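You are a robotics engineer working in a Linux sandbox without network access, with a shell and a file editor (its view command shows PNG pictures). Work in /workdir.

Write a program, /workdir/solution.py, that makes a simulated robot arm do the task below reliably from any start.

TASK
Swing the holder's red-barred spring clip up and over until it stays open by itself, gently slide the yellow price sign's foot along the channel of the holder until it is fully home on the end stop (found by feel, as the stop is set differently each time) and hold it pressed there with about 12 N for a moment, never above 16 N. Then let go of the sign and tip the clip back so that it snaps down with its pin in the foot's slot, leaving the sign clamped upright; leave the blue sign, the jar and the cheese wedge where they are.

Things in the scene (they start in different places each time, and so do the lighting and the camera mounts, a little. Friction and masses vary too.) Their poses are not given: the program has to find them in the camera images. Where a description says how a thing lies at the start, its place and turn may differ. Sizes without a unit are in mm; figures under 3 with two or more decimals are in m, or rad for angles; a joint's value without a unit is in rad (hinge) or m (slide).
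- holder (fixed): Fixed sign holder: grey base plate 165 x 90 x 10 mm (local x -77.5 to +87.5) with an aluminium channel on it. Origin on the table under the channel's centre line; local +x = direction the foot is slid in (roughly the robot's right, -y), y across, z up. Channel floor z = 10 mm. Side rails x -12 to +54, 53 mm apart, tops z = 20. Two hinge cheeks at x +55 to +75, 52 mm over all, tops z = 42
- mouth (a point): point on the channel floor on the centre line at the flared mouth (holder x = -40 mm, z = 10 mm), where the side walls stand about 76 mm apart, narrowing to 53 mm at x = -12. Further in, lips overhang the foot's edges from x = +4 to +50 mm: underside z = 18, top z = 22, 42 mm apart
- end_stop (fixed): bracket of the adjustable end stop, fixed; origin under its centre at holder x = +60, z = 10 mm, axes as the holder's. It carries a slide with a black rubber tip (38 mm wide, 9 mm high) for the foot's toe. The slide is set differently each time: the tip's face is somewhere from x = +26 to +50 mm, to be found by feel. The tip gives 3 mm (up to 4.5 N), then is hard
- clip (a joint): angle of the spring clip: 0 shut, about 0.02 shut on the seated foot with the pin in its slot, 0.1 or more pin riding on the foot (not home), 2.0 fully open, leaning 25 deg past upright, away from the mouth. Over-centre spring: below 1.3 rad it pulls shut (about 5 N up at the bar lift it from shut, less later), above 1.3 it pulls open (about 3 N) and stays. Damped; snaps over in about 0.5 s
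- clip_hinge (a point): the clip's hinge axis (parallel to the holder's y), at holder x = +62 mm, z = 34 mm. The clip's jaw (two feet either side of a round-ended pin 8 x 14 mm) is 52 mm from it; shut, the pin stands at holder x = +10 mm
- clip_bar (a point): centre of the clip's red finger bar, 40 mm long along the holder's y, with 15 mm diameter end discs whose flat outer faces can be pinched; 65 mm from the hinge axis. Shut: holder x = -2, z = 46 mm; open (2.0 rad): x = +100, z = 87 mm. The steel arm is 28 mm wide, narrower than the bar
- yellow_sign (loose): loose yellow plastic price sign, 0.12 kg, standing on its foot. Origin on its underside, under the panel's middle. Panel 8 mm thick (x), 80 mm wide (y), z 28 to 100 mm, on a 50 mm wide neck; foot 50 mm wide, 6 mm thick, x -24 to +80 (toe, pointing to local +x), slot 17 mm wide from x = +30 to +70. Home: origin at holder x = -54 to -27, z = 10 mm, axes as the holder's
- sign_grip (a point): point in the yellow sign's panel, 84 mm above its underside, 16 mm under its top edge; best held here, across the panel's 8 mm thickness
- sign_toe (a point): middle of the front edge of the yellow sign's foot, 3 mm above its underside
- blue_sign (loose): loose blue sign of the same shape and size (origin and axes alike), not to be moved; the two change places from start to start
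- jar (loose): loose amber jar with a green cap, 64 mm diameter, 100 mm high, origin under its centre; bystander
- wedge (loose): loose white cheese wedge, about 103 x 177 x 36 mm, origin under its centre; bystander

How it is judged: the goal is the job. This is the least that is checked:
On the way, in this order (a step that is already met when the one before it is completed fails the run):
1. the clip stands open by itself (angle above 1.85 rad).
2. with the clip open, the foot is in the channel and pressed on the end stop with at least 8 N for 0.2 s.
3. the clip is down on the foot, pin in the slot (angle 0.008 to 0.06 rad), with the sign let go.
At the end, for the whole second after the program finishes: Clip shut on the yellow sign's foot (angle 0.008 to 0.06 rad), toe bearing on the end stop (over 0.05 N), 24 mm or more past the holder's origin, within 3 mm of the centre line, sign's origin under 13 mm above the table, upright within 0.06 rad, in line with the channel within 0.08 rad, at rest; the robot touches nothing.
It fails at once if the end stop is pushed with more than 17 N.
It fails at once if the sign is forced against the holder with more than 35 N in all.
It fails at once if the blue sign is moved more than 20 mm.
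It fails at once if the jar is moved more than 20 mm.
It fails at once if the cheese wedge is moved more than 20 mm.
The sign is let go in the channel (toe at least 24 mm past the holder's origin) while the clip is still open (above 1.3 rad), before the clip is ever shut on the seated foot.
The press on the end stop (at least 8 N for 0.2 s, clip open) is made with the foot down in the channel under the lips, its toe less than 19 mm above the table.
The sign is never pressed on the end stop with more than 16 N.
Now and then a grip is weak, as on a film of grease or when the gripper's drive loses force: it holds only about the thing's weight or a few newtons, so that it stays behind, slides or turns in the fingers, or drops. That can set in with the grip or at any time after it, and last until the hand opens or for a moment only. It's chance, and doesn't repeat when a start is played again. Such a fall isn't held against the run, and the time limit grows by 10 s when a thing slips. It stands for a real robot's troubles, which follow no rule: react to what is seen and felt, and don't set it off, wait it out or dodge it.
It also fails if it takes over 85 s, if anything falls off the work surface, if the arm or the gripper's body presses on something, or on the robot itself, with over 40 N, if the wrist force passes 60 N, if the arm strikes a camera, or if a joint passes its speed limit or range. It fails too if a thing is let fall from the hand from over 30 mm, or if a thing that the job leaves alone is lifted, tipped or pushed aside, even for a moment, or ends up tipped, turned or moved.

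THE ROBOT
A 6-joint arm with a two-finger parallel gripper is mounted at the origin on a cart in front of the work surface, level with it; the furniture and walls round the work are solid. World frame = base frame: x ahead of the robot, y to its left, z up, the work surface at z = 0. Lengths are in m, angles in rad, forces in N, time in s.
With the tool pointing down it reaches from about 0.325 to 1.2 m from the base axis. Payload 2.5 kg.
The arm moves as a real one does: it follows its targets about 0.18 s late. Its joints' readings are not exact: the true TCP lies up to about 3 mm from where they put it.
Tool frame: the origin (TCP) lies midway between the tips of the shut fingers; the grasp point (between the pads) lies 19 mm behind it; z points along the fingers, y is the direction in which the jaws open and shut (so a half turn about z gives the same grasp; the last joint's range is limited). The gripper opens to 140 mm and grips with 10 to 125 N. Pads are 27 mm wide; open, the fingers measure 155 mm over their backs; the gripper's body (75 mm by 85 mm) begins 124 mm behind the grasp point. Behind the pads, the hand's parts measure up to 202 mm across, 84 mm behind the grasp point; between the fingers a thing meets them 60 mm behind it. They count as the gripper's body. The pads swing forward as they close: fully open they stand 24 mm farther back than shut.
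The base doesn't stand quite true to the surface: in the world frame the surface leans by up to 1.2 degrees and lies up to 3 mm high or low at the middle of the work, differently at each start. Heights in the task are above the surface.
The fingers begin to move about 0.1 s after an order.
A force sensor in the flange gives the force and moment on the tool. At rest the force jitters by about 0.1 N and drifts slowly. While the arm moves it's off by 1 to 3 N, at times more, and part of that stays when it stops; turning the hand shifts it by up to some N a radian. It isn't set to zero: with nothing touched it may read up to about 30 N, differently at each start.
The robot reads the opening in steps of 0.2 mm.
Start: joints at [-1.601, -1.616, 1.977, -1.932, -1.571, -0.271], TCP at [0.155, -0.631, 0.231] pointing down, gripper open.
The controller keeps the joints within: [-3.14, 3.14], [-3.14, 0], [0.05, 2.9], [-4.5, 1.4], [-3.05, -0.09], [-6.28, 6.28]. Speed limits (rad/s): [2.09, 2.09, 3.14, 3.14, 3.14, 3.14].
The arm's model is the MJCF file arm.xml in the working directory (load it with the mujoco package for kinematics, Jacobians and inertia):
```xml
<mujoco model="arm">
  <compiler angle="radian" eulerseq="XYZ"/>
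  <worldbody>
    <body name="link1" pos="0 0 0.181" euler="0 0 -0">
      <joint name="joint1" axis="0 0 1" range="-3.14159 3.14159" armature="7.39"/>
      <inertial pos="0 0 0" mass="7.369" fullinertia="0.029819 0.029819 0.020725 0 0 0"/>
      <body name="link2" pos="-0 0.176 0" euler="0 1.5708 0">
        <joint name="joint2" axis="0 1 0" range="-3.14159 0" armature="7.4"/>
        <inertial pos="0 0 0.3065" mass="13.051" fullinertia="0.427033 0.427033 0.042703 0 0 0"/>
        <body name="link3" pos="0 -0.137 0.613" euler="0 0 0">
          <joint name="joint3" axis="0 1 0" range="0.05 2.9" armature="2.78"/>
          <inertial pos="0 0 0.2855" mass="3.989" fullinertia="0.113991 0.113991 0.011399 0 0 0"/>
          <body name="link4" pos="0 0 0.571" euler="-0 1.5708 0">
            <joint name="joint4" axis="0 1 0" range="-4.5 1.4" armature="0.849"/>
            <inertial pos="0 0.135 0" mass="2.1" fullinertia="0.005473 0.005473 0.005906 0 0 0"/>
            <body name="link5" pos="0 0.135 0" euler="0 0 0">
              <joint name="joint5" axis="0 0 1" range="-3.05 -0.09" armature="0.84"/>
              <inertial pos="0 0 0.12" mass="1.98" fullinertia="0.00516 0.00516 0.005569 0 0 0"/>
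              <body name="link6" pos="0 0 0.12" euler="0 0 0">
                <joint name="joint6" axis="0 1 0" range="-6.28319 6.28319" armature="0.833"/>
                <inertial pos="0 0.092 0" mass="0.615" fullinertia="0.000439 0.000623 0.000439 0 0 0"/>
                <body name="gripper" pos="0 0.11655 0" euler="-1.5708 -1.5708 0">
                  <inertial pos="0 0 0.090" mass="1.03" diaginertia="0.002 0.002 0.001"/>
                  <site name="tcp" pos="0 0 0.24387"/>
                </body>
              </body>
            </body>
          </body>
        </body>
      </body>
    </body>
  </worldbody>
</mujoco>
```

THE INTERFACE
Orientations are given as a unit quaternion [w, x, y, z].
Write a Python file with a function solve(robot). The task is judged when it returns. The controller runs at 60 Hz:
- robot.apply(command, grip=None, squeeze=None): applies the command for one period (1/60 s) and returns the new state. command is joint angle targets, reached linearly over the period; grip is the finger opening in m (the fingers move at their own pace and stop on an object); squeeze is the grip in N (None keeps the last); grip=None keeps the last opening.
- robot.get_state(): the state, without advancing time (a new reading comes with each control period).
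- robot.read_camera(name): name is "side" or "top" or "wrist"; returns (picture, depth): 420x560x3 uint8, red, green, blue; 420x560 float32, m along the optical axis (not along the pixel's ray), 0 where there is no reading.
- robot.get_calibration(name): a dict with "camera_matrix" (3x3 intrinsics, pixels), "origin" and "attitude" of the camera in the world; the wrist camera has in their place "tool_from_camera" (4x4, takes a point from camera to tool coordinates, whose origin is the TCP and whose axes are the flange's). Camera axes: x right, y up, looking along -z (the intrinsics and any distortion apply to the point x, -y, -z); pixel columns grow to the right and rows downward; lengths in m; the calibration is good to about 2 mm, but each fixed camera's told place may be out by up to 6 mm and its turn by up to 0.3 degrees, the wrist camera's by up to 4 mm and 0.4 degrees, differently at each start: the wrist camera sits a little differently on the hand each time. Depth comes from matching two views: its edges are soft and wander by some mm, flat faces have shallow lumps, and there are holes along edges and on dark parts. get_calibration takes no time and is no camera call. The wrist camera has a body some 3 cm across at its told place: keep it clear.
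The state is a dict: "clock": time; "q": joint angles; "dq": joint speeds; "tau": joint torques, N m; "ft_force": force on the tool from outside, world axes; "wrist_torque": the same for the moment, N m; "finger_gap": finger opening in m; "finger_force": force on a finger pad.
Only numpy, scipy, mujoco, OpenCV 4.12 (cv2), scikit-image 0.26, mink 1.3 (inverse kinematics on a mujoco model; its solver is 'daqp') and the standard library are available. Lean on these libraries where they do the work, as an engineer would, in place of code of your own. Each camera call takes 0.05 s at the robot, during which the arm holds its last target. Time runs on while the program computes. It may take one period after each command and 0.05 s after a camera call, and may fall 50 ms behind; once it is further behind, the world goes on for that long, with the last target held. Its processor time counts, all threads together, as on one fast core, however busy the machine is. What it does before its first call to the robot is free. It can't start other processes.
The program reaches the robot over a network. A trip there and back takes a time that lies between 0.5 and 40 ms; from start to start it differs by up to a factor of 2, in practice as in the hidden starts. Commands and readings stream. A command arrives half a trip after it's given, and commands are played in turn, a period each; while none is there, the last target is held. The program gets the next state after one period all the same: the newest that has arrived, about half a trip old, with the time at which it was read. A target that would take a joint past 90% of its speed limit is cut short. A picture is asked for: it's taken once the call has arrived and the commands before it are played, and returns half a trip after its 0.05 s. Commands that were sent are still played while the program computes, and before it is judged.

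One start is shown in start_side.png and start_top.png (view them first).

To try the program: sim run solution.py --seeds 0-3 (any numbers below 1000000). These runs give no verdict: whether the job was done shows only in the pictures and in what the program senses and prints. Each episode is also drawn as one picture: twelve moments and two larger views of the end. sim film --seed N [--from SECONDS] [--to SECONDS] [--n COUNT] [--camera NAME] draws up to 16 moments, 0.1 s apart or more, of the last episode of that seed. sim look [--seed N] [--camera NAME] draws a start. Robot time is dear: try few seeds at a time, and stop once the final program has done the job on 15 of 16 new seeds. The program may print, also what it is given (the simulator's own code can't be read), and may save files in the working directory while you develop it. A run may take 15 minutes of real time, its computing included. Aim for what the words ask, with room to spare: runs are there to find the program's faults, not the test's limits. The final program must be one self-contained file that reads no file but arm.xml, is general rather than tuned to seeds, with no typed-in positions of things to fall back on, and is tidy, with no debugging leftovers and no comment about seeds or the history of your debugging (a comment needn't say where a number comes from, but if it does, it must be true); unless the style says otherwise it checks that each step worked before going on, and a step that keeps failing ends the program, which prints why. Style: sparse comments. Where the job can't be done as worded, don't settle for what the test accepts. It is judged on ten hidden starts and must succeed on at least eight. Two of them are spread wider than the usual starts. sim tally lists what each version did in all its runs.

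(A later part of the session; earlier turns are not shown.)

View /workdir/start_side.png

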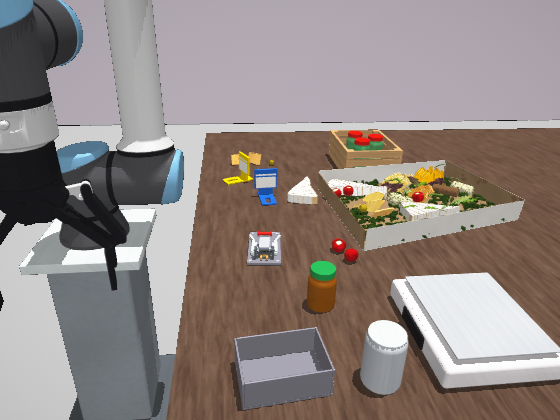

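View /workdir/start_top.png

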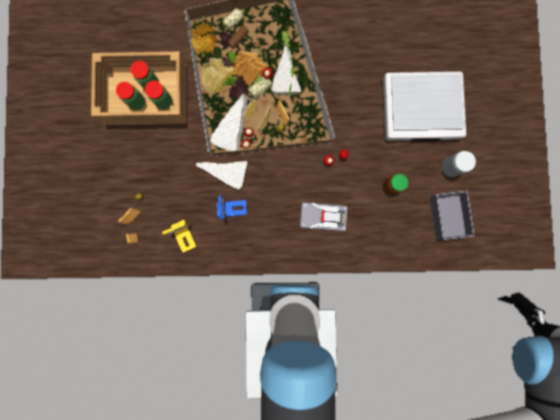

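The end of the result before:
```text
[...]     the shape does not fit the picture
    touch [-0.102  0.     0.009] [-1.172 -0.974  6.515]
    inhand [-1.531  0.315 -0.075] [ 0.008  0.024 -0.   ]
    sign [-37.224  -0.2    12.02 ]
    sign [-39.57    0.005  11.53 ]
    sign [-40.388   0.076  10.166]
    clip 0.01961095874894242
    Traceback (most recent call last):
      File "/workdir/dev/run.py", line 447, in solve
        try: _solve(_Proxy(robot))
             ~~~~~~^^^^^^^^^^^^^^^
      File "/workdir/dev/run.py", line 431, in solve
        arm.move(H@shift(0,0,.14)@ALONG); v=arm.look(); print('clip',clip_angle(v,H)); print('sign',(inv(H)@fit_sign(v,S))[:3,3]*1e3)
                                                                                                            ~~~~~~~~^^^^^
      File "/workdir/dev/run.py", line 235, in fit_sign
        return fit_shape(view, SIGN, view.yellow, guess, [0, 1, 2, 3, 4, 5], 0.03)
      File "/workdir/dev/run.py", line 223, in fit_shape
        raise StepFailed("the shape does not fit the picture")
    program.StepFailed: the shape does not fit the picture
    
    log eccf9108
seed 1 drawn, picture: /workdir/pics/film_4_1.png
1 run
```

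View /workdir/pics/film_4_1.png

```bash
cd /workdir; cat > dev/an.py <<'E'
import pickle,sys
exec(open('dev/a_head.py').read()+open('dev/b_vision.py').read()+open('dev/c_arm.py').read())
np.set_printoptions(precision=2,suppress=True,linewidth=170)
L=pickle.load(open(f'dev/log_{sys.argv[1]}.pkl','rb'))
A=Arm.__new__(Arm); A.model=mujoco.MjModel.from_xml_path('arm.xml'); A.data=mujoco.MjData(A.model)
M=L['marks']; H=[k['H'] for _,_,k in M if 'H' in k]; H=H[-1] if H else np.eye(4)
def table(i0,i1,st):
    F=np.array([s['ft_force'] for _,_,s in L['steps']]); W=np.array([s['wrist_torque'] for _,_,s in L['steps']]); f0=F[max(0,i0-10):i0].mean(0); w0=W[max(0,i0-10):i0].mean(0)
    for i in range(i0,i1,st):
        q,k,s=L['steps'][i]; c=(inv(H)@A.forward(q))[:3,3]*1e3; a=(inv(H)@A.forward(s['q']))[:3,3]*1e3
        print('%.2f'%s['clock'],c,a,(F[i-2:i+1].mean(0)-f0)@H[:3,:3],(W[i-2:i+1].mean(0)-w0)@H[:3,:3],'%.1f %.1f'%(s['finger_gap']*1e3,s['finger_force']))
if __name__=='__main__':
  if sys.argv[2]=='shots':
    sh=L['shots']; idx=[int(a) for a in sys.argv[3:]] or range(len(sh)); im=[cv2.putText(sh[i][2][0][...,::-1].copy(),'%d t=%.1f'%(i,sh[i][4]['clock']),(5,20),0,.7,(0,255,0),2) for i in idx]
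    n=3 if len(im)<=9 else 5
    while len(im)%n: im.append(im[0]*0)
    o=np.vstack([np.hstack(im[i:i+n]) for i in range(0,len(im),n)]); cv2.imwrite('m.png',o if n==3 else cv2.resize(o,None,fx=.65,fy=.65,interpolation=cv2.INTER_AREA))
  else:
    print([(n,round(L['steps'][min(i,len(L['steps'])-1)][2]['clock'],1)) for i,n,_ in M])
    for a in sys.argv[2:]:
        n,st=a.split(':')
        for j,(i,m,_) in enumerate(M):
            if m==n: print('--',n); table(i,M[j+1][0] if j+1<len(M) else len(L['steps']),int(st))
E
python dev/an.py eccf9108 pinch:10 swing:8 grasp:10 lift:10 touch:10 slide:12 press:12 unload:8 release:10 push:10; python dev/an.py eccf9108 shots 3 4 5 6 7 8 9 10
```

View /workdir/m.png

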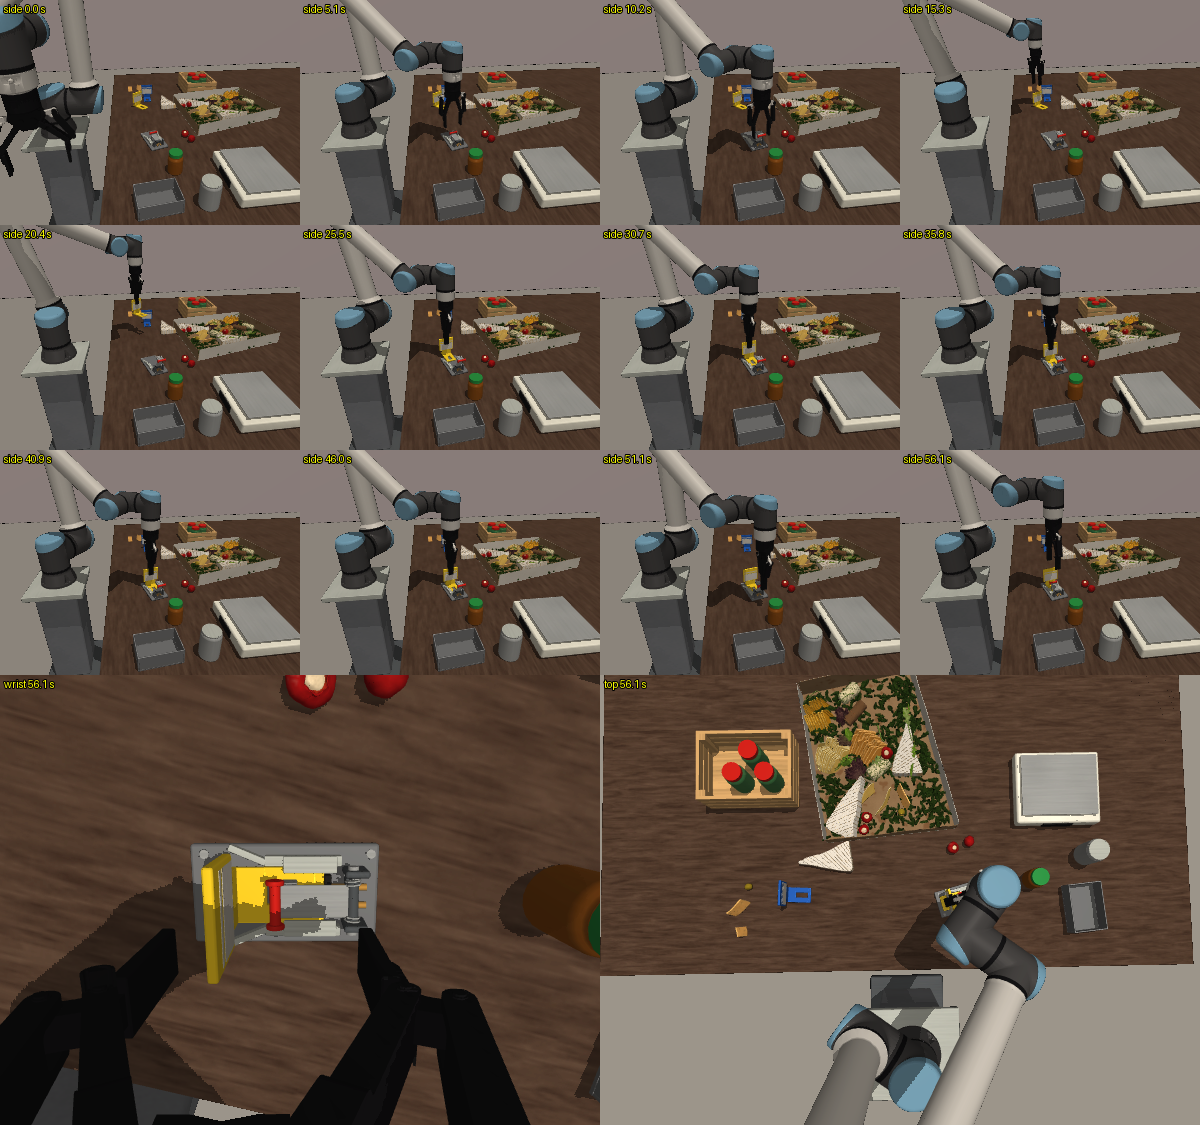

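```text
[('pinch', 4.8), ('swing', 7.2), ('rel', 10.0), ('grasp', 15.5), ('lift', 18.3), ('carry', 19.9), ('touch', 23.7), ('slide', 27.8), ('press', 35.9), ('unload', 42.0), ('release', 46.3), ('close', 48.6), ('push', 51.1)]
-- pinch
4.76 [-12.53  -1.02  89.97] [-12.54  -1.02  89.99] [ 0.15 -0.04 -0.02] [-0.  0.  0.] 75.0 0.0
4.92 [-8.19 -0.86 78.59] [-12.27  -1.    89.59] [-0.41 -0.25  0.36] [0.   0.03 0.01] 75.0 0.0
5.09 [-2.41 -0.66 63.43] [-8.53 -0.67 80.23] [-0.82 -0.42  1.2 ] [0.01 0.02 0.01] 75.0 0.0
5.26 [-2.24 -0.61 61.38] [-3.91 -0.78 67.03] [-0.7   0.36 -0.82] [ 0.   -0.04  0.01] 75.0 0.0
5.42 [-2.14 -0.36 49.55] [-2.42 -0.58 61.72] [ 0.07 -0.19  0.25] [-0.   -0.01  0.01] 75.0 0.0
5.59 [-2.03 -0.07 36.1 ] [-2.07 -0.29 51.46] [-0.07  0.98  0.73] [0.   0.   0.01] 75.0 0.0
5.76 [-2. -0. 33.] [-2.08 -0.16 39.14] [-0.61 -0.02 -0.27] [-0.   -0.01  0.01] 75.0 0.0
5.92 [-2. -0. 33.] [-2.1  -0.1  33.96] [-0.48 -0.15 -0.29] [ 0.   -0.01  0.01] 75.0 0.0
6.09 [-2. -0. 33.] [-2.03 -0.03 33.12] [-0.17 -0.06  0.43] [ 0.01 -0.01  0.  ] 75.0 0.0
6.26 [-2. -0. 33.] [-2.01 -0.01 33.01] [-0.3   0.04  0.35] [ 0.01 -0.01  0.  ] 75.0 0.0
6.42 [-2. -0. 33.] [-2. -0. 33.] [-0.23 -0.07  0.52] [ 0.   -0.01  0.  ] 66.9 0.0
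6.59 [-2. -0. 33.] [-2.01 -0.01 32.99] [-0.17 -0.12  0.46] [ 0.   -0.01  0.01] 56.8 0.0
6.76 [-2. -0. 33.] [-1.98  0.   33.01] [-0.29 -0.1   0.63] [-0.01 -0.01  0.01] 46.8 0.0
6.92 [-2. -0. 33.] [-1.99  0.2  33.12] [-2.67  1.16  4.25] [ 0.42  0.87 -0.02] 39.1 19.7
7.09 [-2. -0. 33.] [-1.99  0.2  33.14] [-2.21  1.23  3.2 ] [ 0.43  0.64 -0.03] 39.1 19.7
-- swing
7.17 [-2. -0. 33.] [-1.98  0.21 33.14] [ 0.11  0.14 -0.2 ] [ 0.01 -0.    0.  ] 39.1 19.7
7.31 [-1.95 -0.   33.24] [-2.    0.2  33.13] [0.11 0.14 0.04] [ 0.   -0.01 -0.01] 39.1 19.7
7.44 [-1.7  -0.   34.48] [-1.99  0.18 33.25] [ 1.15  0.62 -2.75] [ 0.31 -0.34  0.01] 39.1 19.7
7.58 [-1.05 -0.   37.29] [-1.96  0.09 33.86] [ 3.66  3.09 -9.83] [ 1.16 -1.15  0.04] 38.9 20.1
7.71 [ 0.33 -0.   41.9 ] [-1.56  0.07 35.84] [  4.72   4.52 -12.51] [ 1.53 -1.28  0.05] 38.9 20.3
7.84 [ 2.86 -0.   48.24] [-0.62  0.04 39.53] [  2.44   4.67 -11.86] [ 1.6  -0.86  0.04] 38.9 20.3
7.97 [ 7.02 -0.   55.89] [ 1.2   0.01 44.9 ] [  1.06   5.35 -11.51] [ 1.64 -0.1   0.04] 38.9 20.3
8.11 [13.22 -0.   64.13] [ 4.34 -0.01 51.73] [ -2.73   4.56 -10.16] [1.61 1.   0.06] 38.9 20.3
8.24 [21.56 -0.   72.03] [ 9.32  0.   59.5 ] [-6.85  3.88 -7.82] [1.37 2.34 0.06] 38.9 20.5
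8.38 [31.76 -0.   78.67] [16.48  0.04 67.47] [-9.21  2.32 -2.45] [0.85 3.46 0.05] 38.9 20.9
8.51 [43.16 -0.   83.33] [25.83  0.09 74.78] [-10.63   0.87   1.52] [0.12 3.84 0.05] 38.9 21.3
8.64 [54.81 -0.   85.72] [36.89  0.17 80.62] [-9.63 -1.38  5.06] [-0.55  3.33  0.04] 38.9 21.7
8.78 [65.77 -0.   86.01] [48.71  0.2  84.36] [-5.97 -2.41  6.38] [-0.98  2.38  0.04] 38.9 22.0
8.91 [75.24 -0.   84.76] [60.27  0.26 85.93] [-2.99 -3.86  6.64] [-1.14  1.4   0.03] 38.9 22.2
9.04 [82.76 -0.   82.72] [70.66  0.28 85.67] [-0.54 -3.34  6.24] [-1.12  0.54  0.04] 38.9 22.3
9.18 [88.19 -0.   80.61] [79.29  0.29 84.21] [ 1.07 -2.78  6.7 ] [-1.06 -0.16  0.04] 38.9 22.4
9.31 [91.65 -0.   78.97] [85.87  0.3  82.29] [ 1.99 -2.45  5.54] [-0.96 -0.67  0.03] 38.9 22.4
9.44 [93.43 -0.   78.03] [90.41  0.29 80.52] [ 3.3  -2.53  4.96] [-0.84 -1.02  0.04] 38.9 22.4
9.57 [94.01 -0.   77.71] [93.09  0.31 79.28] [ 4.03 -1.8   4.9 ] [-0.76 -1.25  0.03] 38.9 22.4
9.71 [94.05 -0.   77.68] [94.35  0.3  78.65] [ 4.41 -1.61  4.44] [-0.73 -1.35  0.03] 38.9 22.4
9.84 [94.05 -0.   77.68] [94.73  0.31 78.45] [ 4.52 -2.05  4.51] [-0.73 -1.38  0.03] 38.9 22.4
-- grasp
15.51 [-454.17   70.12  146.66] [-454.16   70.11  146.66] [0.1  0.15 0.17] [-0.   -0.01 -0.  ] 50.0 0.0
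15.68 [-453.89   70.01  144.05] [-454.16   70.12  146.6 ] [0.17 0.05 0.24] [ 0.   -0.02  0.  ] 50.0 0.0
15.84 [-452.63   69.52  132.61] [-453.85   70.13  144.14] [-0.14  0.15  0.33] [-0.01 -0.01  0.  ] 50.0 0.0
16.01 [-450.46   68.67  112.91] [-452.78   69.82  134.22] [0.62 0.06 1.06] [-0.    0.01  0.01] 50.0 0.0
16.18 [-448.01   67.72   90.69] [-450.82   69.03  116.27] [-0.95 -0.41  0.71] [0.02 0.   0.  ] 50.0 0.0
16.34 [-446.06   66.96   73.02] [-448.48   68.07   95.  ] [-0.51  0.61  0.51] [ 0.03  0.01 -0.  ] 50.0 0.0
16.51 [-445.13   66.59   64.51] [-446.49   67.16   76.92] [ 0.07 -0.41 -0.71] [ 0.03 -0.01 -0.  ] 50.0 0.0
16.68 [-445.01   66.54   63.43] [-445.39   66.56   66.76] [ 0.27  0.41 -0.02] [ 0.04 -0.    0.  ] 50.0 0.0
16.84 [-445.01   66.54   63.43] [-445.07   66.49   63.91] [0.1  0.31 0.1 ] [0.04 0.01 0.  ] 50.0 0.0
17.01 [-445.01   66.54   63.43] [-445.02   66.52   63.48] [0.19 0.34 0.26] [0.04 0.01 0.  ] 50.0 0.0
17.18 [-445.01   66.54   63.43] [-445.01   66.54   63.43] [0.18 0.34 0.31] [ 0.04  0.   -0.  ] 50.0 0.0
17.34 [-445.01   66.54   63.43] [-445.01   66.54   63.43] [0.01 0.23 0.18] [0.03 0.01 0.01] 42.4 0.0
17.51 [-445.01   66.54   63.43] [-445.     66.54   63.42] [0.01 0.37 0.3 ] [0.04 0.01 0.  ] 34.3 0.0
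17.68 [-445.01   66.54   63.43] [-445.01   66.54   63.43] [0.15 0.15 0.27] [0.03 0.01 0.  ] 26.0 0.0
17.84 [-445.01   66.54   63.43] [-445.01   66.53   63.43] [0.04 0.29 0.42] [0.04 0.   0.01] 17.8 0.0
18.01 [-445.01   66.54   63.43] [-445.     66.55   63.43] [0.07 0.35 0.4 ] [ 0.03  0.02 -0.01] 9.7 0.0
18.18 [-445.01   66.54   63.43] [-445.     66.75   63.62] [ 0.34 -0.09  3.35] [-0.09  0.03 -0.01] 6.0 58.8
-- lift
18.32 [-445.01   66.54   63.43] [-445.     66.77   63.63] [ 0.03 -0.06  0.06] [ 0.   -0.01  0.  ] 6.0 58.8
18.49 [-445.04   66.46   67.36] [-444.99   66.7    63.67] [ 0.07  0.53 -2.14] [ 0.24 -0.05  0.02] 6.0 58.5
18.66 [-445.18   66.09   84.62] [-445.05   66.17   67.13] [ 0.35  0.41 -5.1 ] [ 0.13 -0.01  0.01] 6.0 58.4
18.82 [-445.43   65.44  114.6 ] [-445.17   65.85   82.04] [-0.21  0.38 -5.03] [ 0.12 -0.01  0.01] 6.0 58.4
18.99 [-445.72   64.69  148.89] [-445.38   65.58  109.21] [-0.79  0.44 -5.33] [ 0.13 -0.01  0.01] 6.0 58.4
19.16 [-445.95   64.09  176.83] [-445.65   65.17  141.98] [ 1.24 -0.7  -5.34] [ 0.13 -0.    0.01] 6.0 58.4
19.32 [-446.07   63.78  191.13] [-445.88   64.61  170.56] [ 0.65  0.78 -4.23] [ 0.12 -0.01  0.01] 6.0 58.4
19.49 [-446.09   63.73  193.39] [-446.03   64.14  187.34] [ 0.28  0.47 -3.68] [ 0.11 -0.01  0.  ] 6.0 58.4
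19.66 [-446.09   63.73  193.39] [-446.08   63.81  192.4 ] [ 0.19 -0.17 -4.06] [ 0.12 -0.01  0.02] 6.0 58.4
19.82 [-446.09   63.73  193.39] [-446.09   63.67  193.16] [ 0.19  0.28 -4.67] [ 0.12 -0.02  0.  ] 6.0 58.4
-- touch
23.73 [-102.65    0.25   79.09] [-102.74    0.17   79.  ] [-0.15 -0.07 -0.15] [-0.01  0.   -0.  ] 6.0 58.4
23.90 [-102.56    0.27   78.4 ] [-102.72    0.19   78.97] [-0.05  0.08  0.16] [-0.    0.01 -0.  ] 6.0 58.4
24.07 [-102.51    0.28   78.03] [-102.65    0.2    78.44] [ 0.01  0.27 -0.08] [-0. -0. -0.] 6.0 58.4
24.23 [-102.51    0.28   78.03] [-102.62    0.19   78.  ] [-0.12 -0.02  0.07] [ 0.   -0.01 -0.  ] 6.0 58.4
24.40 [-102.51    0.28   78.03] [-102.6     0.2    77.94] [-0.02  0.26 -0.12] [ 0.   -0.    0.01] 6.0 58.4
24.57 [-102.51    0.28   77.82] [-102.58    0.19   77.92] [-0.05 -0.02 -0.07] [ 0.01  0.01 -0.  ] 6.0 58.4
24.73 [-102.51    0.28   77.57] [-102.58    0.2    77.76] [-0.27  0.22 -0.01] [ 0.01  0.01 -0.  ] 6.0 58.4
24.90 [-102.51    0.28   77.32] [-102.59    0.2    77.52] [-0.07 -0.02 -0.11] [0.01 0.   0.  ] 6.0 58.4
25.07 [-102.51    0.28   77.07] [-102.58    0.2    77.28] [ 0.12  0.06 -0.08] [ 0.    0.   -0.01] 6.0 58.4
25.23 [-102.51    0.28   76.82] [-102.59    0.19   77.02] [-0.04  0.15 -0.11] [0.01 0.   0.  ] 6.0 58.4
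25.40 [-102.51    0.28   76.57] [-102.58    0.2    76.79] [0.05 0.06 0.09] [-0.  0.  0.] 6.0 58.4
25.57 [-102.51    0.28   76.32] [-102.59    0.2    76.52] [ 0.05  0.22 -0.23] [-0. -0. -0.] 6.0 58.4
25.73 [-102.51    0.28   76.07] [-102.6     0.19   76.27] [ 0.02  0.27 -0.1 ] [ 0.  0. -0.] 6.0 58.4
25.90 [-102.51    0.28   75.82] [-102.59    0.2    76.03] [-0.19  0.22 -0.08] [-0.  0.  0.] 6.0 58.4
26.07 [-102.51    0.28   75.57] [-102.57    0.19   75.78] [0.05 0.27 0.14] [ 0.01 -0.    0.  ] 6.0 58.4
26.23 [-102.51    0.28   75.32] [-102.58    0.2    75.53] [ 0.15  0.31 -0.06] [-0.  0.  0.] 6.0 58.4
26.40 [-102.51    0.28   75.07] [-102.59    0.2    75.28] [-0.06  0.24 -0.02] [0.   0.   0.01] 6.0 58.4
26.57 [-102.51    0.28   74.82] [-102.6     0.21   75.03] [ 0.15 -0.02 -0.21] [ 0. -0. -0.] 6.0 58.4
26.73 [-102.51    0.28   74.57] [-102.5    0.3   74.9] [-0.45 -0.43  2.67] [-0.17  0.11 -0.01] 6.0 58.7
26.90 [-102.51    0.28   74.52] [-102.39    0.42   74.83] [-0.93 -0.72  5.72] [-0.29  0.29 -0.02] 6.0 59.1
27.07 [-102.51    0.28   74.52] [-102.34    0.47   74.81] [-1.13 -0.92  6.54] [-0.34  0.32 -0.02] 6.0 59.1
27.23 [-102.51    0.28   75.35] [-102.34    0.46   74.83] [-0.74 -0.66  5.85] [-0.3   0.29 -0.02] 6.0 59.0
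27.40 [-102.51    0.28   76.02] [-102.58    0.21   75.15] [ 0.    0.18 -0.17] [-0.02  0.01  0.  ] 6.0 58.4
27.57 [-102.51    0.28   76.02] [-102.58    0.21   75.78] [ 0.05 -0.05 -0.27] [-0.01 -0.    0.  ] 6.0 58.4
-- slide
27.77 [-102.18    0.28   76.02] [-102.59    0.2    75.91] [ 0.04 -0.15  0.13] [-0.   -0.01  0.  ] 6.0 58.4
27.98 [-98.18   0.28  76.02] [-101.64    0.19   75.92] [-0.33  0.06  0.18] [-0.01  0.03  0.  ] 6.0 58.4
28.18 [-94.18   0.28  76.02] [-98.18   0.2   75.93] [-0.13  0.35  0.1 ] [-0.  0.  0.] 6.0 58.4
28.38 [-90.18   0.28  76.02] [-94.23   0.19  75.92] [ 0.18  0.47 -0.2 ] [0.   0.01 0.  ] 6.0 58.4
28.57 [-86.18   0.28  76.02] [-90.22   0.2   75.93] [0.49 0.06 0.18] [-0. -0. -0.] 6.0 58.4
28.77 [-82.18   0.28  76.02] [-86.24   0.2   75.93] [-0.19  0.03  0.1 ] [-0.01  0.01  0.01] 6.0 58.4
28.98 [-78.18   0.28  76.02] [-82.24   0.2   75.92] [-0.23  0.23  0.23] [0.   0.   0.01] 6.0 58.4
29.18 [-74.18   0.28  76.02] [-78.23   0.2   75.92] [-0.46  0.12 -0.11] [-0.    0.01  0.  ] 6.0 58.4
29.38 [-70.18   0.28  76.02] [-74.23   0.2   75.93] [-0.36 -0.09  0.  ] [-0.  0. -0.] 6.0 58.4
29.57 [-66.18   0.28  76.02] [-70.24   0.21  75.93] [-0.13  0.61  0.08] [ 0.01  0.   -0.  ] 6.0 58.4
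29.77 [-62.44   0.28  76.02] [-66.24   0.2   75.93] [-0.36 -0.41 -0.04] [-0.    0.01 -0.  ] 6.0 58.4
29.98 [-61.64   0.28  76.02] [-62.98   0.22  75.94] [-0.21  0.22 -0.06] [-0.   -0.01  0.01] 6.0 58.4
30.18 [-60.84   0.28  76.02] [-61.76   0.21  75.93] [-0.35 -0.23 -0.05] [-0.01 -0.    0.  ] 6.0 58.4
30.38 [-60.04   0.28  76.02] [-60.93   0.2   75.93] [-0.49  0.19 -0.02] [0.   0.01 0.01] 6.0 58.4
30.57 [-59.24   0.28  76.02] [-60.13   0.21  75.92] [-0.28  0.34 -0.02] [-0. -0.  0.] 6.0 58.4
30.77 [-58.44   0.28  76.02] [-59.33   0.2   75.92] [-0.51 -0.09 -0.1 ] [-0.    0.01  0.01] 6.0 58.4
30.98 [-57.64   0.28  76.02] [-58.52   0.21  75.93] [-0.31  0.34 -0.35] [-0.    0.01  0.  ] 6.0 58.4
31.18 [-56.84   0.28  76.02] [-57.73   0.2   75.93] [-0.35  0.04 -0.28] [0.01 0.01 0.  ] 6.0 58.4
31.38 [-56.04   0.28  76.02] [-56.92   0.2   75.92] [-0.14 -0.13  0.18] [0. 0. 0.] 6.0 58.4
31.57 [-55.24   0.28  76.02] [-56.13   0.21  75.92] [-0.07  0.19  0.  ] [-0.  0. -0.] 6.0 58.4
31.77 [-54.44   0.28  76.02] [-55.33   0.19  75.92] [-0.18  0.03  0.15] [-0.    0.01  0.  ] 6.0 58.4
31.98 [-53.64   0.28  76.02] [-54.53   0.19  75.92] [-0.49 -0.14  0.03] [ 0.  0. -0.] 6.0 58.4
32.17 [-52.84   0.28  76.02] [-53.72   0.2   75.93] [-0.21 -0.14 -0.22] [-0.01  0.    0.  ] 6.0 58.4
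32.38 [-52.04   0.28  76.02] [-52.93   0.19  75.92] [-0.5  -0.12  0.17] [0. 0. 0.] 6.0 58.4
32.58 [-51.24   0.28  76.02] [-52.12   0.21  75.94] [-0.33  0.01  0.13] [-0.  0.  0.] 6.0 58.4
32.77 [-50.44   0.28  76.02] [-51.32   0.19  75.92] [-0.4  -0.38  0.26] [ 0.01  0.01 -0.01] 6.0 58.4
32.98 [-49.64   0.28  76.02] [-50.53   0.21  75.93] [-0.5  -0.13  0.33] [ 0.    0.01 -0.  ] 6.0 58.4
33.17 [-48.84   0.28  76.02] [-49.72   0.19  75.91] [-0.27 -0.41  0.22] [-0.    0.01 -0.  ] 6.0 58.4
33.38 [-48.04   0.28  76.02] [-48.92   0.2   75.93] [-0.28 -0.47  0.32] [-0.    0.01  0.  ] 6.0 58.4
33.58 [-47.24   0.28  76.02] [-48.12   0.22  75.93] [-0.57 -0.39  0.22] [-0.01  0.   -0.  ] 6.0 58.4
33.77 [-46.44   0.28  76.02] [-47.32   0.21  75.94] [-0.4  -0.3  -0.14] [-0.    0.01  0.  ] 6.0 58.4
33.98 [-45.64   0.28  76.02] [-46.52   0.19  75.92] [-0.06 -0.17 -0.22] [ 0.    0.02 -0.  ] 6.0 58.4
34.17 [-44.84   0.28  76.02] [-45.71   0.21  75.94] [ 0.06 -0.11 -0.03] [-0.01 -0.    0.  ] 6.0 58.4
34.38 [-44.04   0.28  76.02] [-44.94   0.2   75.92] [ 0.12 -0.42  0.13] [0. 0. 0.] 6.0 58.4
34.58 [-43.24   0.28  76.02] [-44.13   0.2   75.92] [-0.09 -0.09  0.44] [-0.    0.   -0.01] 6.0 58.4
34.77 [-42.44   0.28  76.02] [-43.32   0.21  75.93] [-0.05 -0.2   0.15] [ 0.01  0.01 -0.  ] 6.0 58.4
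34.98 [-41.64   0.28  76.02] [-42.53   0.21  75.92] [ 0.13 -0.08  0.36] [-0.    0.   -0.01] 6.0 58.4
35.17 [-40.84   0.28  76.02] [-41.72   0.21  75.93] [0.05 0.08 0.21] [ 0.    0.01 -0.  ] 6.0 58.4
35.38 [-40.04   0.28  76.02] [-40.93   0.21  75.92] [-0.31  0.14  0.24] [0.   0.05 0.  ] 6.0 58.4
35.58 [-39.24   0.28  76.02] [-40.2    0.19  75.89] [-1.03 -0.05  0.68] [ 0.01  0.37 -0.01] 6.0 58.4
35.77 [-38.44   0.28  76.02] [-39.48   0.18  75.86] [-1.99 -0.13  0.78] [ 0.01  0.69 -0.01] 6.0 58.5
-- press
35.91 [-37.95   0.28  76.03] [-39.     0.19  75.85] [-0.45 -0.11  0.43] [ 0.    0.13 -0.  ] 6.0 58.5
36.11 [-37.65   0.28  76.06] [-38.37   0.19  75.85] [-0.96  0.01  0.65] [-0.01  0.42 -0.  ] 6.0 58.6
36.31 [-37.35   0.28  76.1 ] [-38.05   0.2   75.87] [-1.67 -0.02  1.08] [-0.02  0.57 -0.  ] 6.0 58.6
36.51 [-37.05   0.28  76.15] [-37.77   0.19  75.89] [-1.9  -0.13  1.24] [-0.03  0.71 -0.01] 6.0 58.7
36.71 [-36.75   0.28  76.21] [-37.49   0.19  75.94] [-1.97 -0.03  1.51] [-0.02  0.83 -0.01] 6.0 58.7
36.91 [-36.46   0.28  76.28] [-37.25   0.21  75.99] [-3.08 -0.11  2.33] [-0.04  1.17 -0.01] 6.0 58.8
37.11 [-36.21   0.28  76.39] [-37.06   0.2   76.02] [-3.97 -0.04  2.69] [-0.03  1.57 -0.02] 6.0 58.8
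37.31 [-36.02   0.28  76.53] [-36.91   0.2   76.11] [-5.71 -0.04  3.56] [-0.06  2.11 -0.02] 6.0 58.9
37.51 [-35.87   0.28  76.68] [-36.8    0.18  76.21] [-5.94 -0.04  3.54] [-0.03  2.34 -0.01] 6.0 58.8
37.71 [-35.72   0.28  76.82] [-36.69   0.16  76.32] [-6.2   0.15  2.83] [ 0.01  2.43 -0.01] 6.0 58.7
37.91 [-35.58   0.28  76.93] [-36.59   0.14  76.41] [-6.33  0.18  2.53] [0.06 2.54 0.  ] 6.0 58.6
38.11 [-35.45   0.28  77.04] [-36.53   0.12  76.48] [-6.73  0.35  2.31] [0.12 2.68 0.01] 6.0 58.5
38.31 [-35.34   0.28  77.13] [-36.45   0.11  76.56] [-6.73  0.87  2.04] [0.16 2.83 0.01] 6.0 58.4
38.51 [-35.23   0.28  77.22] [-36.38   0.1   76.61] [-7.1   0.88  1.76] [0.19 2.99 0.02] 6.0 58.4
38.71 [-35.13   0.28  77.3 ] [-36.34   0.08  76.66] [-7.52  0.89  1.42] [0.24 3.1  0.03] 6.0 58.4
38.91 [-35.04   0.28  77.37] [-36.27   0.08  76.72] [-7.55  1.03  1.61] [0.27 3.21 0.04] 6.0 58.4
39.11 [-34.96   0.28  77.43] [-36.21   0.07  76.77] [-7.89  0.98  1.6 ] [0.3  3.3  0.04] 6.0 58.4
39.31 [-34.9    0.29  77.5 ] [-36.18   0.07  76.81] [-8.03  1.04  1.01] [0.32 3.38 0.04] 6.0 58.4
39.51 [-34.83   0.29  77.55] [-36.14   0.06  76.84] [-8.03  1.07  0.87] [0.34 3.44 0.05] 6.0 58.4
39.71 [-34.77   0.3   77.59] [-36.1    0.06  76.88] [-8.15  1.15  1.01] [0.35 3.53 0.05] 6.0 58.4
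39.91 [-34.72   0.31  77.64] [-36.07   0.05  76.9 ] [-8.67  1.13  0.89] [0.37 3.59 0.05] 6.0 58.4
40.11 [-34.67   0.31  77.68] [-36.03   0.06  76.94] [-8.64  0.99  0.73] [0.37 3.64 0.05] 6.0 58.4
40.31 [-34.63   0.32  77.71] [-36.     0.06  76.97] [-8.58  1.06  0.72] [0.38 3.7  0.05] 6.0 58.4
40.51 [-34.59   0.33  77.75] [-35.98   0.05  76.99] [-8.89  1.12  0.57] [0.38 3.73 0.05] 6.0 58.4
40.71 [-34.55   0.33  77.78] [-35.96   0.05  77.  ] [-8.98  0.9   0.61] [0.38 3.78 0.05] 6.0 58.4
40.91 [-34.52   0.34  77.8 ] [-35.94   0.05  77.01] [-9.13  1.15  0.46] [0.39 3.82 0.05] 6.0 58.4
41.11 [-34.5    0.35  77.83] [-35.92   0.06  77.05] [-9.17  1.08  0.2 ] [0.38 3.84 0.05] 6.0 58.4
41.31 [-34.47   0.36  77.85] [-35.91   0.05  77.05] [-8.96  1.32  0.28] [0.39 3.85 0.05] 6.0 58.4
41.51 [-34.45   0.37  77.87] [-35.9    0.05  77.06] [-9.38  1.01  0.39] [0.38 3.91 0.05] 6.0 58.4
41.71 [-34.43   0.37  77.89] [-35.87   0.07  77.09] [-9.33  1.14  0.41] [0.37 3.92 0.05] 6.0 58.4
-- unload
41.98 [-34.43   0.38  77.91] [-35.86   0.05  77.09] [0.07 0.1  0.06] [0. 0. 0.] 6.0 58.4
42.12 [-34.59   0.39  77.92] [-35.87   0.07  77.11] [ 0.23  0.14 -0.21] [ 0.01 -0.03  0.01] 6.0 58.4
42.25 [-34.75   0.39  77.92] [-35.98   0.08  77.1 ] [ 0.81  0.28 -1.15] [ 0.09 -0.29  0.02] 6.0 58.4
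42.38 [-34.91   0.41  77.92] [-36.03   0.07  77.11] [ 2.09  0.47 -2.05] [ 0.17 -0.71  0.03] 6.0 58.4
42.52 [-35.07   0.42  77.9 ] [-36.11   0.06  77.12] [ 3.61  0.58 -3.59] [ 0.24 -1.22  0.05] 6.0 58.3
42.65 [-35.23   0.44  77.84] [-36.19   0.06  77.1 ] [ 4.96  0.41 -4.4 ] [ 0.23 -1.66  0.05] 6.0 58.4
42.78 [-35.39   0.46  77.77] [-36.28   0.07  77.09] [ 5.68  0.31 -4.57] [ 0.13 -1.91  0.04] 6.0 58.6
42.92 [-35.55   0.46  77.7 ] [-36.36   0.1   77.08] [ 5.93 -0.   -4.46] [ 0.04 -2.12  0.02] 6.0 58.8
43.05 [-35.71   0.47  77.64] [-36.45   0.12  77.04] [ 6.35 -0.27 -3.99] [-0.03 -2.33  0.  ] 6.0 58.9
43.18 [-35.87   0.47  77.58] [-36.55   0.13  77.01] [ 6.59 -0.4  -3.78] [-0.1  -2.54 -0.01] 6.0 59.1
43.32 [-36.03   0.47  77.53] [-36.64   0.14  76.99] [ 6.73 -0.53 -3.74] [-0.14 -2.66 -0.01] 6.0 59.2
43.45 [-36.19   0.47  77.48] [-36.78   0.15  76.95] [ 7.15 -0.53 -3.85] [-0.16 -2.73 -0.01] 6.0 59.3
43.58 [-36.35   0.47  77.43] [-36.92   0.16  76.91] [ 7.38 -0.56 -3.82] [-0.18 -2.8  -0.02] 6.0 59.3
43.72 [-36.51   0.47  77.39] [-37.05   0.16  76.89] [ 7.62 -0.49 -3.41] [-0.21 -2.88 -0.03] 6.0 59.4
43.85 [-36.67   0.47  77.34] [-37.19   0.17  76.85] [ 7.66 -0.33 -3.53] [-0.22 -2.94 -0.03] 6.0 59.5
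43.98 [-36.83   0.47  77.3 ] [-37.32   0.18  76.83] [ 7.97 -0.45 -3.28] [-0.24 -3.01 -0.02] 6.0 59.5
44.12 [-36.99   0.47  77.26] [-37.45   0.18  76.8 ] [ 8.26 -0.82 -3.11] [-0.25 -3.08 -0.03] 6.0 59.6
44.25 [-37.15   0.47  77.23] [-37.59   0.18  76.77] [ 8.4  -0.71 -3.26] [-0.27 -3.16 -0.03] 6.0 59.6
44.38 [-37.31   0.47  77.19] [-37.73   0.19  76.75] [ 8.41 -0.74 -3.36] [-0.29 -3.22 -0.05] 6.0 59.6
44.52 [-37.47   0.47  77.15] [-37.86   0.2   76.73] [ 8.71 -0.71 -3.22] [-0.3  -3.3  -0.04] 6.0 59.7
44.65 [-37.63   0.47  77.12] [-38.     0.19  76.7 ] [ 8.88 -0.79 -3.07] [-0.32 -3.36 -0.05] 6.0 59.7
44.78 [-37.79   0.47  77.09] [-38.13   0.21  76.69] [ 8.97 -0.78 -3.15] [-0.34 -3.43 -0.05] 6.0 59.8
44.92 [-37.95   0.47  77.05] [-38.27   0.2   76.66] [ 9.2  -0.92 -3.09] [-0.35 -3.49 -0.04] 6.0 59.8
45.05 [-38.11   0.47  77.02] [-38.43   0.21  76.64] [ 9.5  -0.82 -2.88] [-0.37 -3.56 -0.06] 6.0 59.8
45.18 [-38.27   0.47  76.99] [-38.54   0.21  76.63] [ 9.37 -0.91 -2.83] [-0.4  -3.63 -0.06] 6.0 59.9
45.32 [-38.43   0.47  76.97] [-38.68   0.22  76.61] [ 9.5  -0.91 -2.57] [-0.39 -3.69 -0.05] 6.0 59.9
45.45 [-38.59   0.47  76.95] [-38.83   0.23  76.6 ] [ 9.89 -1.01 -2.63] [-0.42 -3.75 -0.06] 6.0 59.9
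45.58 [-38.75   0.47  76.93] [-38.94   0.25  76.62] [10.06 -1.12 -2.53] [-0.43 -3.82 -0.05] 6.0 60.0
45.72 [-38.91   0.47  76.92] [-39.09   0.25  76.61] [10.34 -1.07 -2.22] [-0.44 -3.89 -0.07] 6.0 60.0
45.85 [-39.03   0.47  76.91] [-39.22   0.26  76.61] [10.23 -1.06 -2.27] [-0.45 -3.94 -0.07] 6.0 60.0
45.98 [-39.03   0.47  76.91] [-39.33   0.27  76.61] [10.33 -1.07 -2.12] [-0.45 -3.99 -0.06] 6.0 60.0
46.12 [-39.03   0.47  76.91] [-39.37   0.28  76.62] [10.37 -1.07 -2.24] [-0.45 -4.02 -0.07] 6.0 60.0
-- release
46.26 [-39.03   0.47  76.91] [-39.38   0.27  76.61] [ 0.   -0.08 -0.07] [ 0.   -0.01 -0.  ] 6.0 60.0
46.42 [-39.03   0.47  76.91] [-39.4    0.27  76.61] [-0.49  0.05 -0.03] [0.02 0.03 0.  ] 6.3 47.3
46.59 [-39.03   0.47  76.91] [-39.39   0.28  76.61] [ 0.   -0.07 -0.01] [0.05 0.06 0.  ] 7.0 29.9
46.76 [-39.03   0.47  76.91] [-39.41   0.28  76.61] [-0.18  0.14 -0.09] [0.05 0.11 0.  ] 7.6 14.1
46.92 [-39.03   0.47  76.91] [-39.34   0.33  76.67] [-0.23  0.    1.45] [ 0.06 -0.05  0.01] 8.1 2.0
47.09 [-39.03   0.47  76.91] [-39.17   0.38  76.79] [0.99 0.27 1.15] [ 0.06 -0.56  0.02] 8.6 0.3
47.26 [-39.03   0.47  76.91] [-39.16   0.4   76.81] [0.95 0.03 1.69] [ 0.05 -0.52  0.02] 9.3 0.3
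47.42 [-39.03   0.47  76.91] [-39.15   0.41  76.82] [1.04 0.02 1.5 ] [ 0.05 -0.52  0.03] 10.0 0.3
47.59 [-39.03   0.47  76.91] [-39.13   0.42  76.82] [1.25 0.13 1.66] [ 0.05 -0.6   0.03] 10.7 0.1
47.76 [-39.03   0.47  76.91] [-39.04   0.46  76.9 ] [1.58 0.08 2.06] [ 0.06 -0.72  0.03] 11.3 0.0
47.92 [-39.03   0.47  76.91] [-39.03   0.46  76.9 ] [1.52 0.2  2.18] [ 0.07 -0.71  0.02] 12.8 0.0
48.09 [-39.03   0.47  76.91] [-39.04   0.47  76.9 ] [1.58 0.16 2.04] [ 0.07 -0.72  0.03] 29.9 0.0
48.26 [-39.03   0.47  76.91] [-39.03   0.47  76.91] [1.41 0.04 2.15] [ 0.07 -0.72  0.03] 29.9 0.0
48.42 [-39.03   0.47  76.91] [-39.02   0.47  76.92] [1.5  0.22 1.99] [ 0.07 -0.72  0.03] 29.9 0.0
-- push
51.08 [123.04  -0.    78.2 ] [122.88  -0.08  82.82] [ 0.05 -0.06 -0.76] [-0.  0.  0.] 0.0 0.0
51.25 [122.1   -0.    78.73] [122.91  -0.06  78.84] [ 0.21 -0.14 -0.65] [-0.01 -0.   -0.01] 0.0 0.0
51.42 [117.5   -0.    81.11] [122.04  -0.02  78.8 ] [ 0.4   0.17 -0.35] [-0.   -0.02  0.  ] 0.0 0.0
51.58 [108.09  -0.    84.99] [118.02  -0.01  80.78] [ 0.94  0.04 -0.59] [-0.01 -0.04  0.  ] 0.0 0.0
51.75 [94.6  -0.   88.57] [109.72   0.01  84.37] [ 3.61 -0.03 -0.05] [-0.03 -1.29 -0.01] -0.0 3.2
51.92 [79.46 -0.   90.1 ] [98.71  0.49 89.12] [ 9.44 -1.51  8.66] [-0.41 -2.99 -0.01] -0.0 3.9
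52.08 [66.   -0.   89.37] [83.2   0.36 90.33] [ 3.78 -1.14  2.5 ] [ 0.07 -1.12 -0.01] -0.0 1.5
52.25 [56.81 -0.   87.72] [69.13  0.17 89.65] [ 1.23 -0.41  0.86] [ 0.03 -0.34 -0.01] -0.0 0.5
52.42 [52.67 -0.   86.66] [58.98  0.03 88.05] [-0.2   0.21  0.09] [-0.01  0.04  0.  ] -0.0 0.0
52.58 [52.07 -0.   86.49] [53.81 -0.   86.91] [ 0.48 -0.2  -0.04] [ 0.    0.04 -0.  ] -0.0 0.0
52.75 [52.07 -0.   86.49] [52.33 -0.01 86.54] [ 0.17 -0.22  0.02] [-0.    0.01 -0.01] -0.0 0.0
52.92 [52.07 -0.   86.49] [52.1  0.  86.5] [ 0.11 -0.23 -0.26] [-0.01 -0.   -0.01] -0.0 0.0
53.08 [52.07 -0.   86.49] [52.07 -0.   86.49] [ 0.32 -0.27 -0.17] [-0. -0.  0.] -0.0 0.0
53.25 [52.05 -0.03 87.76] [52.06  0.   86.49] [ 0.17 -0.21 -0.14] [ 0.    0.   -0.01] -0.0 0.0
53.42 [ 51.9   -0.44 106.71] [51.9  -0.17 88.35] [ 0.18 -0.7  -0.79] [-0.    0.   -0.01] -0.0 0.0
53.58 [ 51.67  -1.02 133.49] [ 51.77  -0.51 103.87] [-0.14  0.37 -1.49] [-0.  0. -0.] -0.0 0.0
53.75 [ 51.61  -1.19 141.45] [ 51.99  -0.69 127.77] [-0.78  0.03  0.3 ] [-0.01  0.    0.  ] -0.0 0.0
53.92 [ 42.47  -0.98 141.19] [ 51.78  -0.94 139.2 ] [ 0.91 -0.47 -0.01] [-0.02 -0.03 -0.01] 7.9 0.0
54.08 [ 11.73  -0.27 140.33] [ 42.78  -0.86 140.93] [ 1.83 -0.61 -0.44] [-0.   -0.21  0.  ] 49.5 0.0
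54.25 [  0.  -0. 140.] [ 17.79  -0.26 140.47] [-1.45 -0.64  0.64] [ 0.   0.1 -0. ] 91.2 0.0
54.42 [  0.  -0. 140.] [  3.22  -0.02 140.12] [0.26 0.28 0.36] [-0.    0.12 -0.01] 100.0 0.0
54.58 [  0.  -0. 140.] [  0.46   0.01 140.04] [ 0.48 -0.56 -0.24] [-0.01  0.02 -0.01] 100.0 0.0
```

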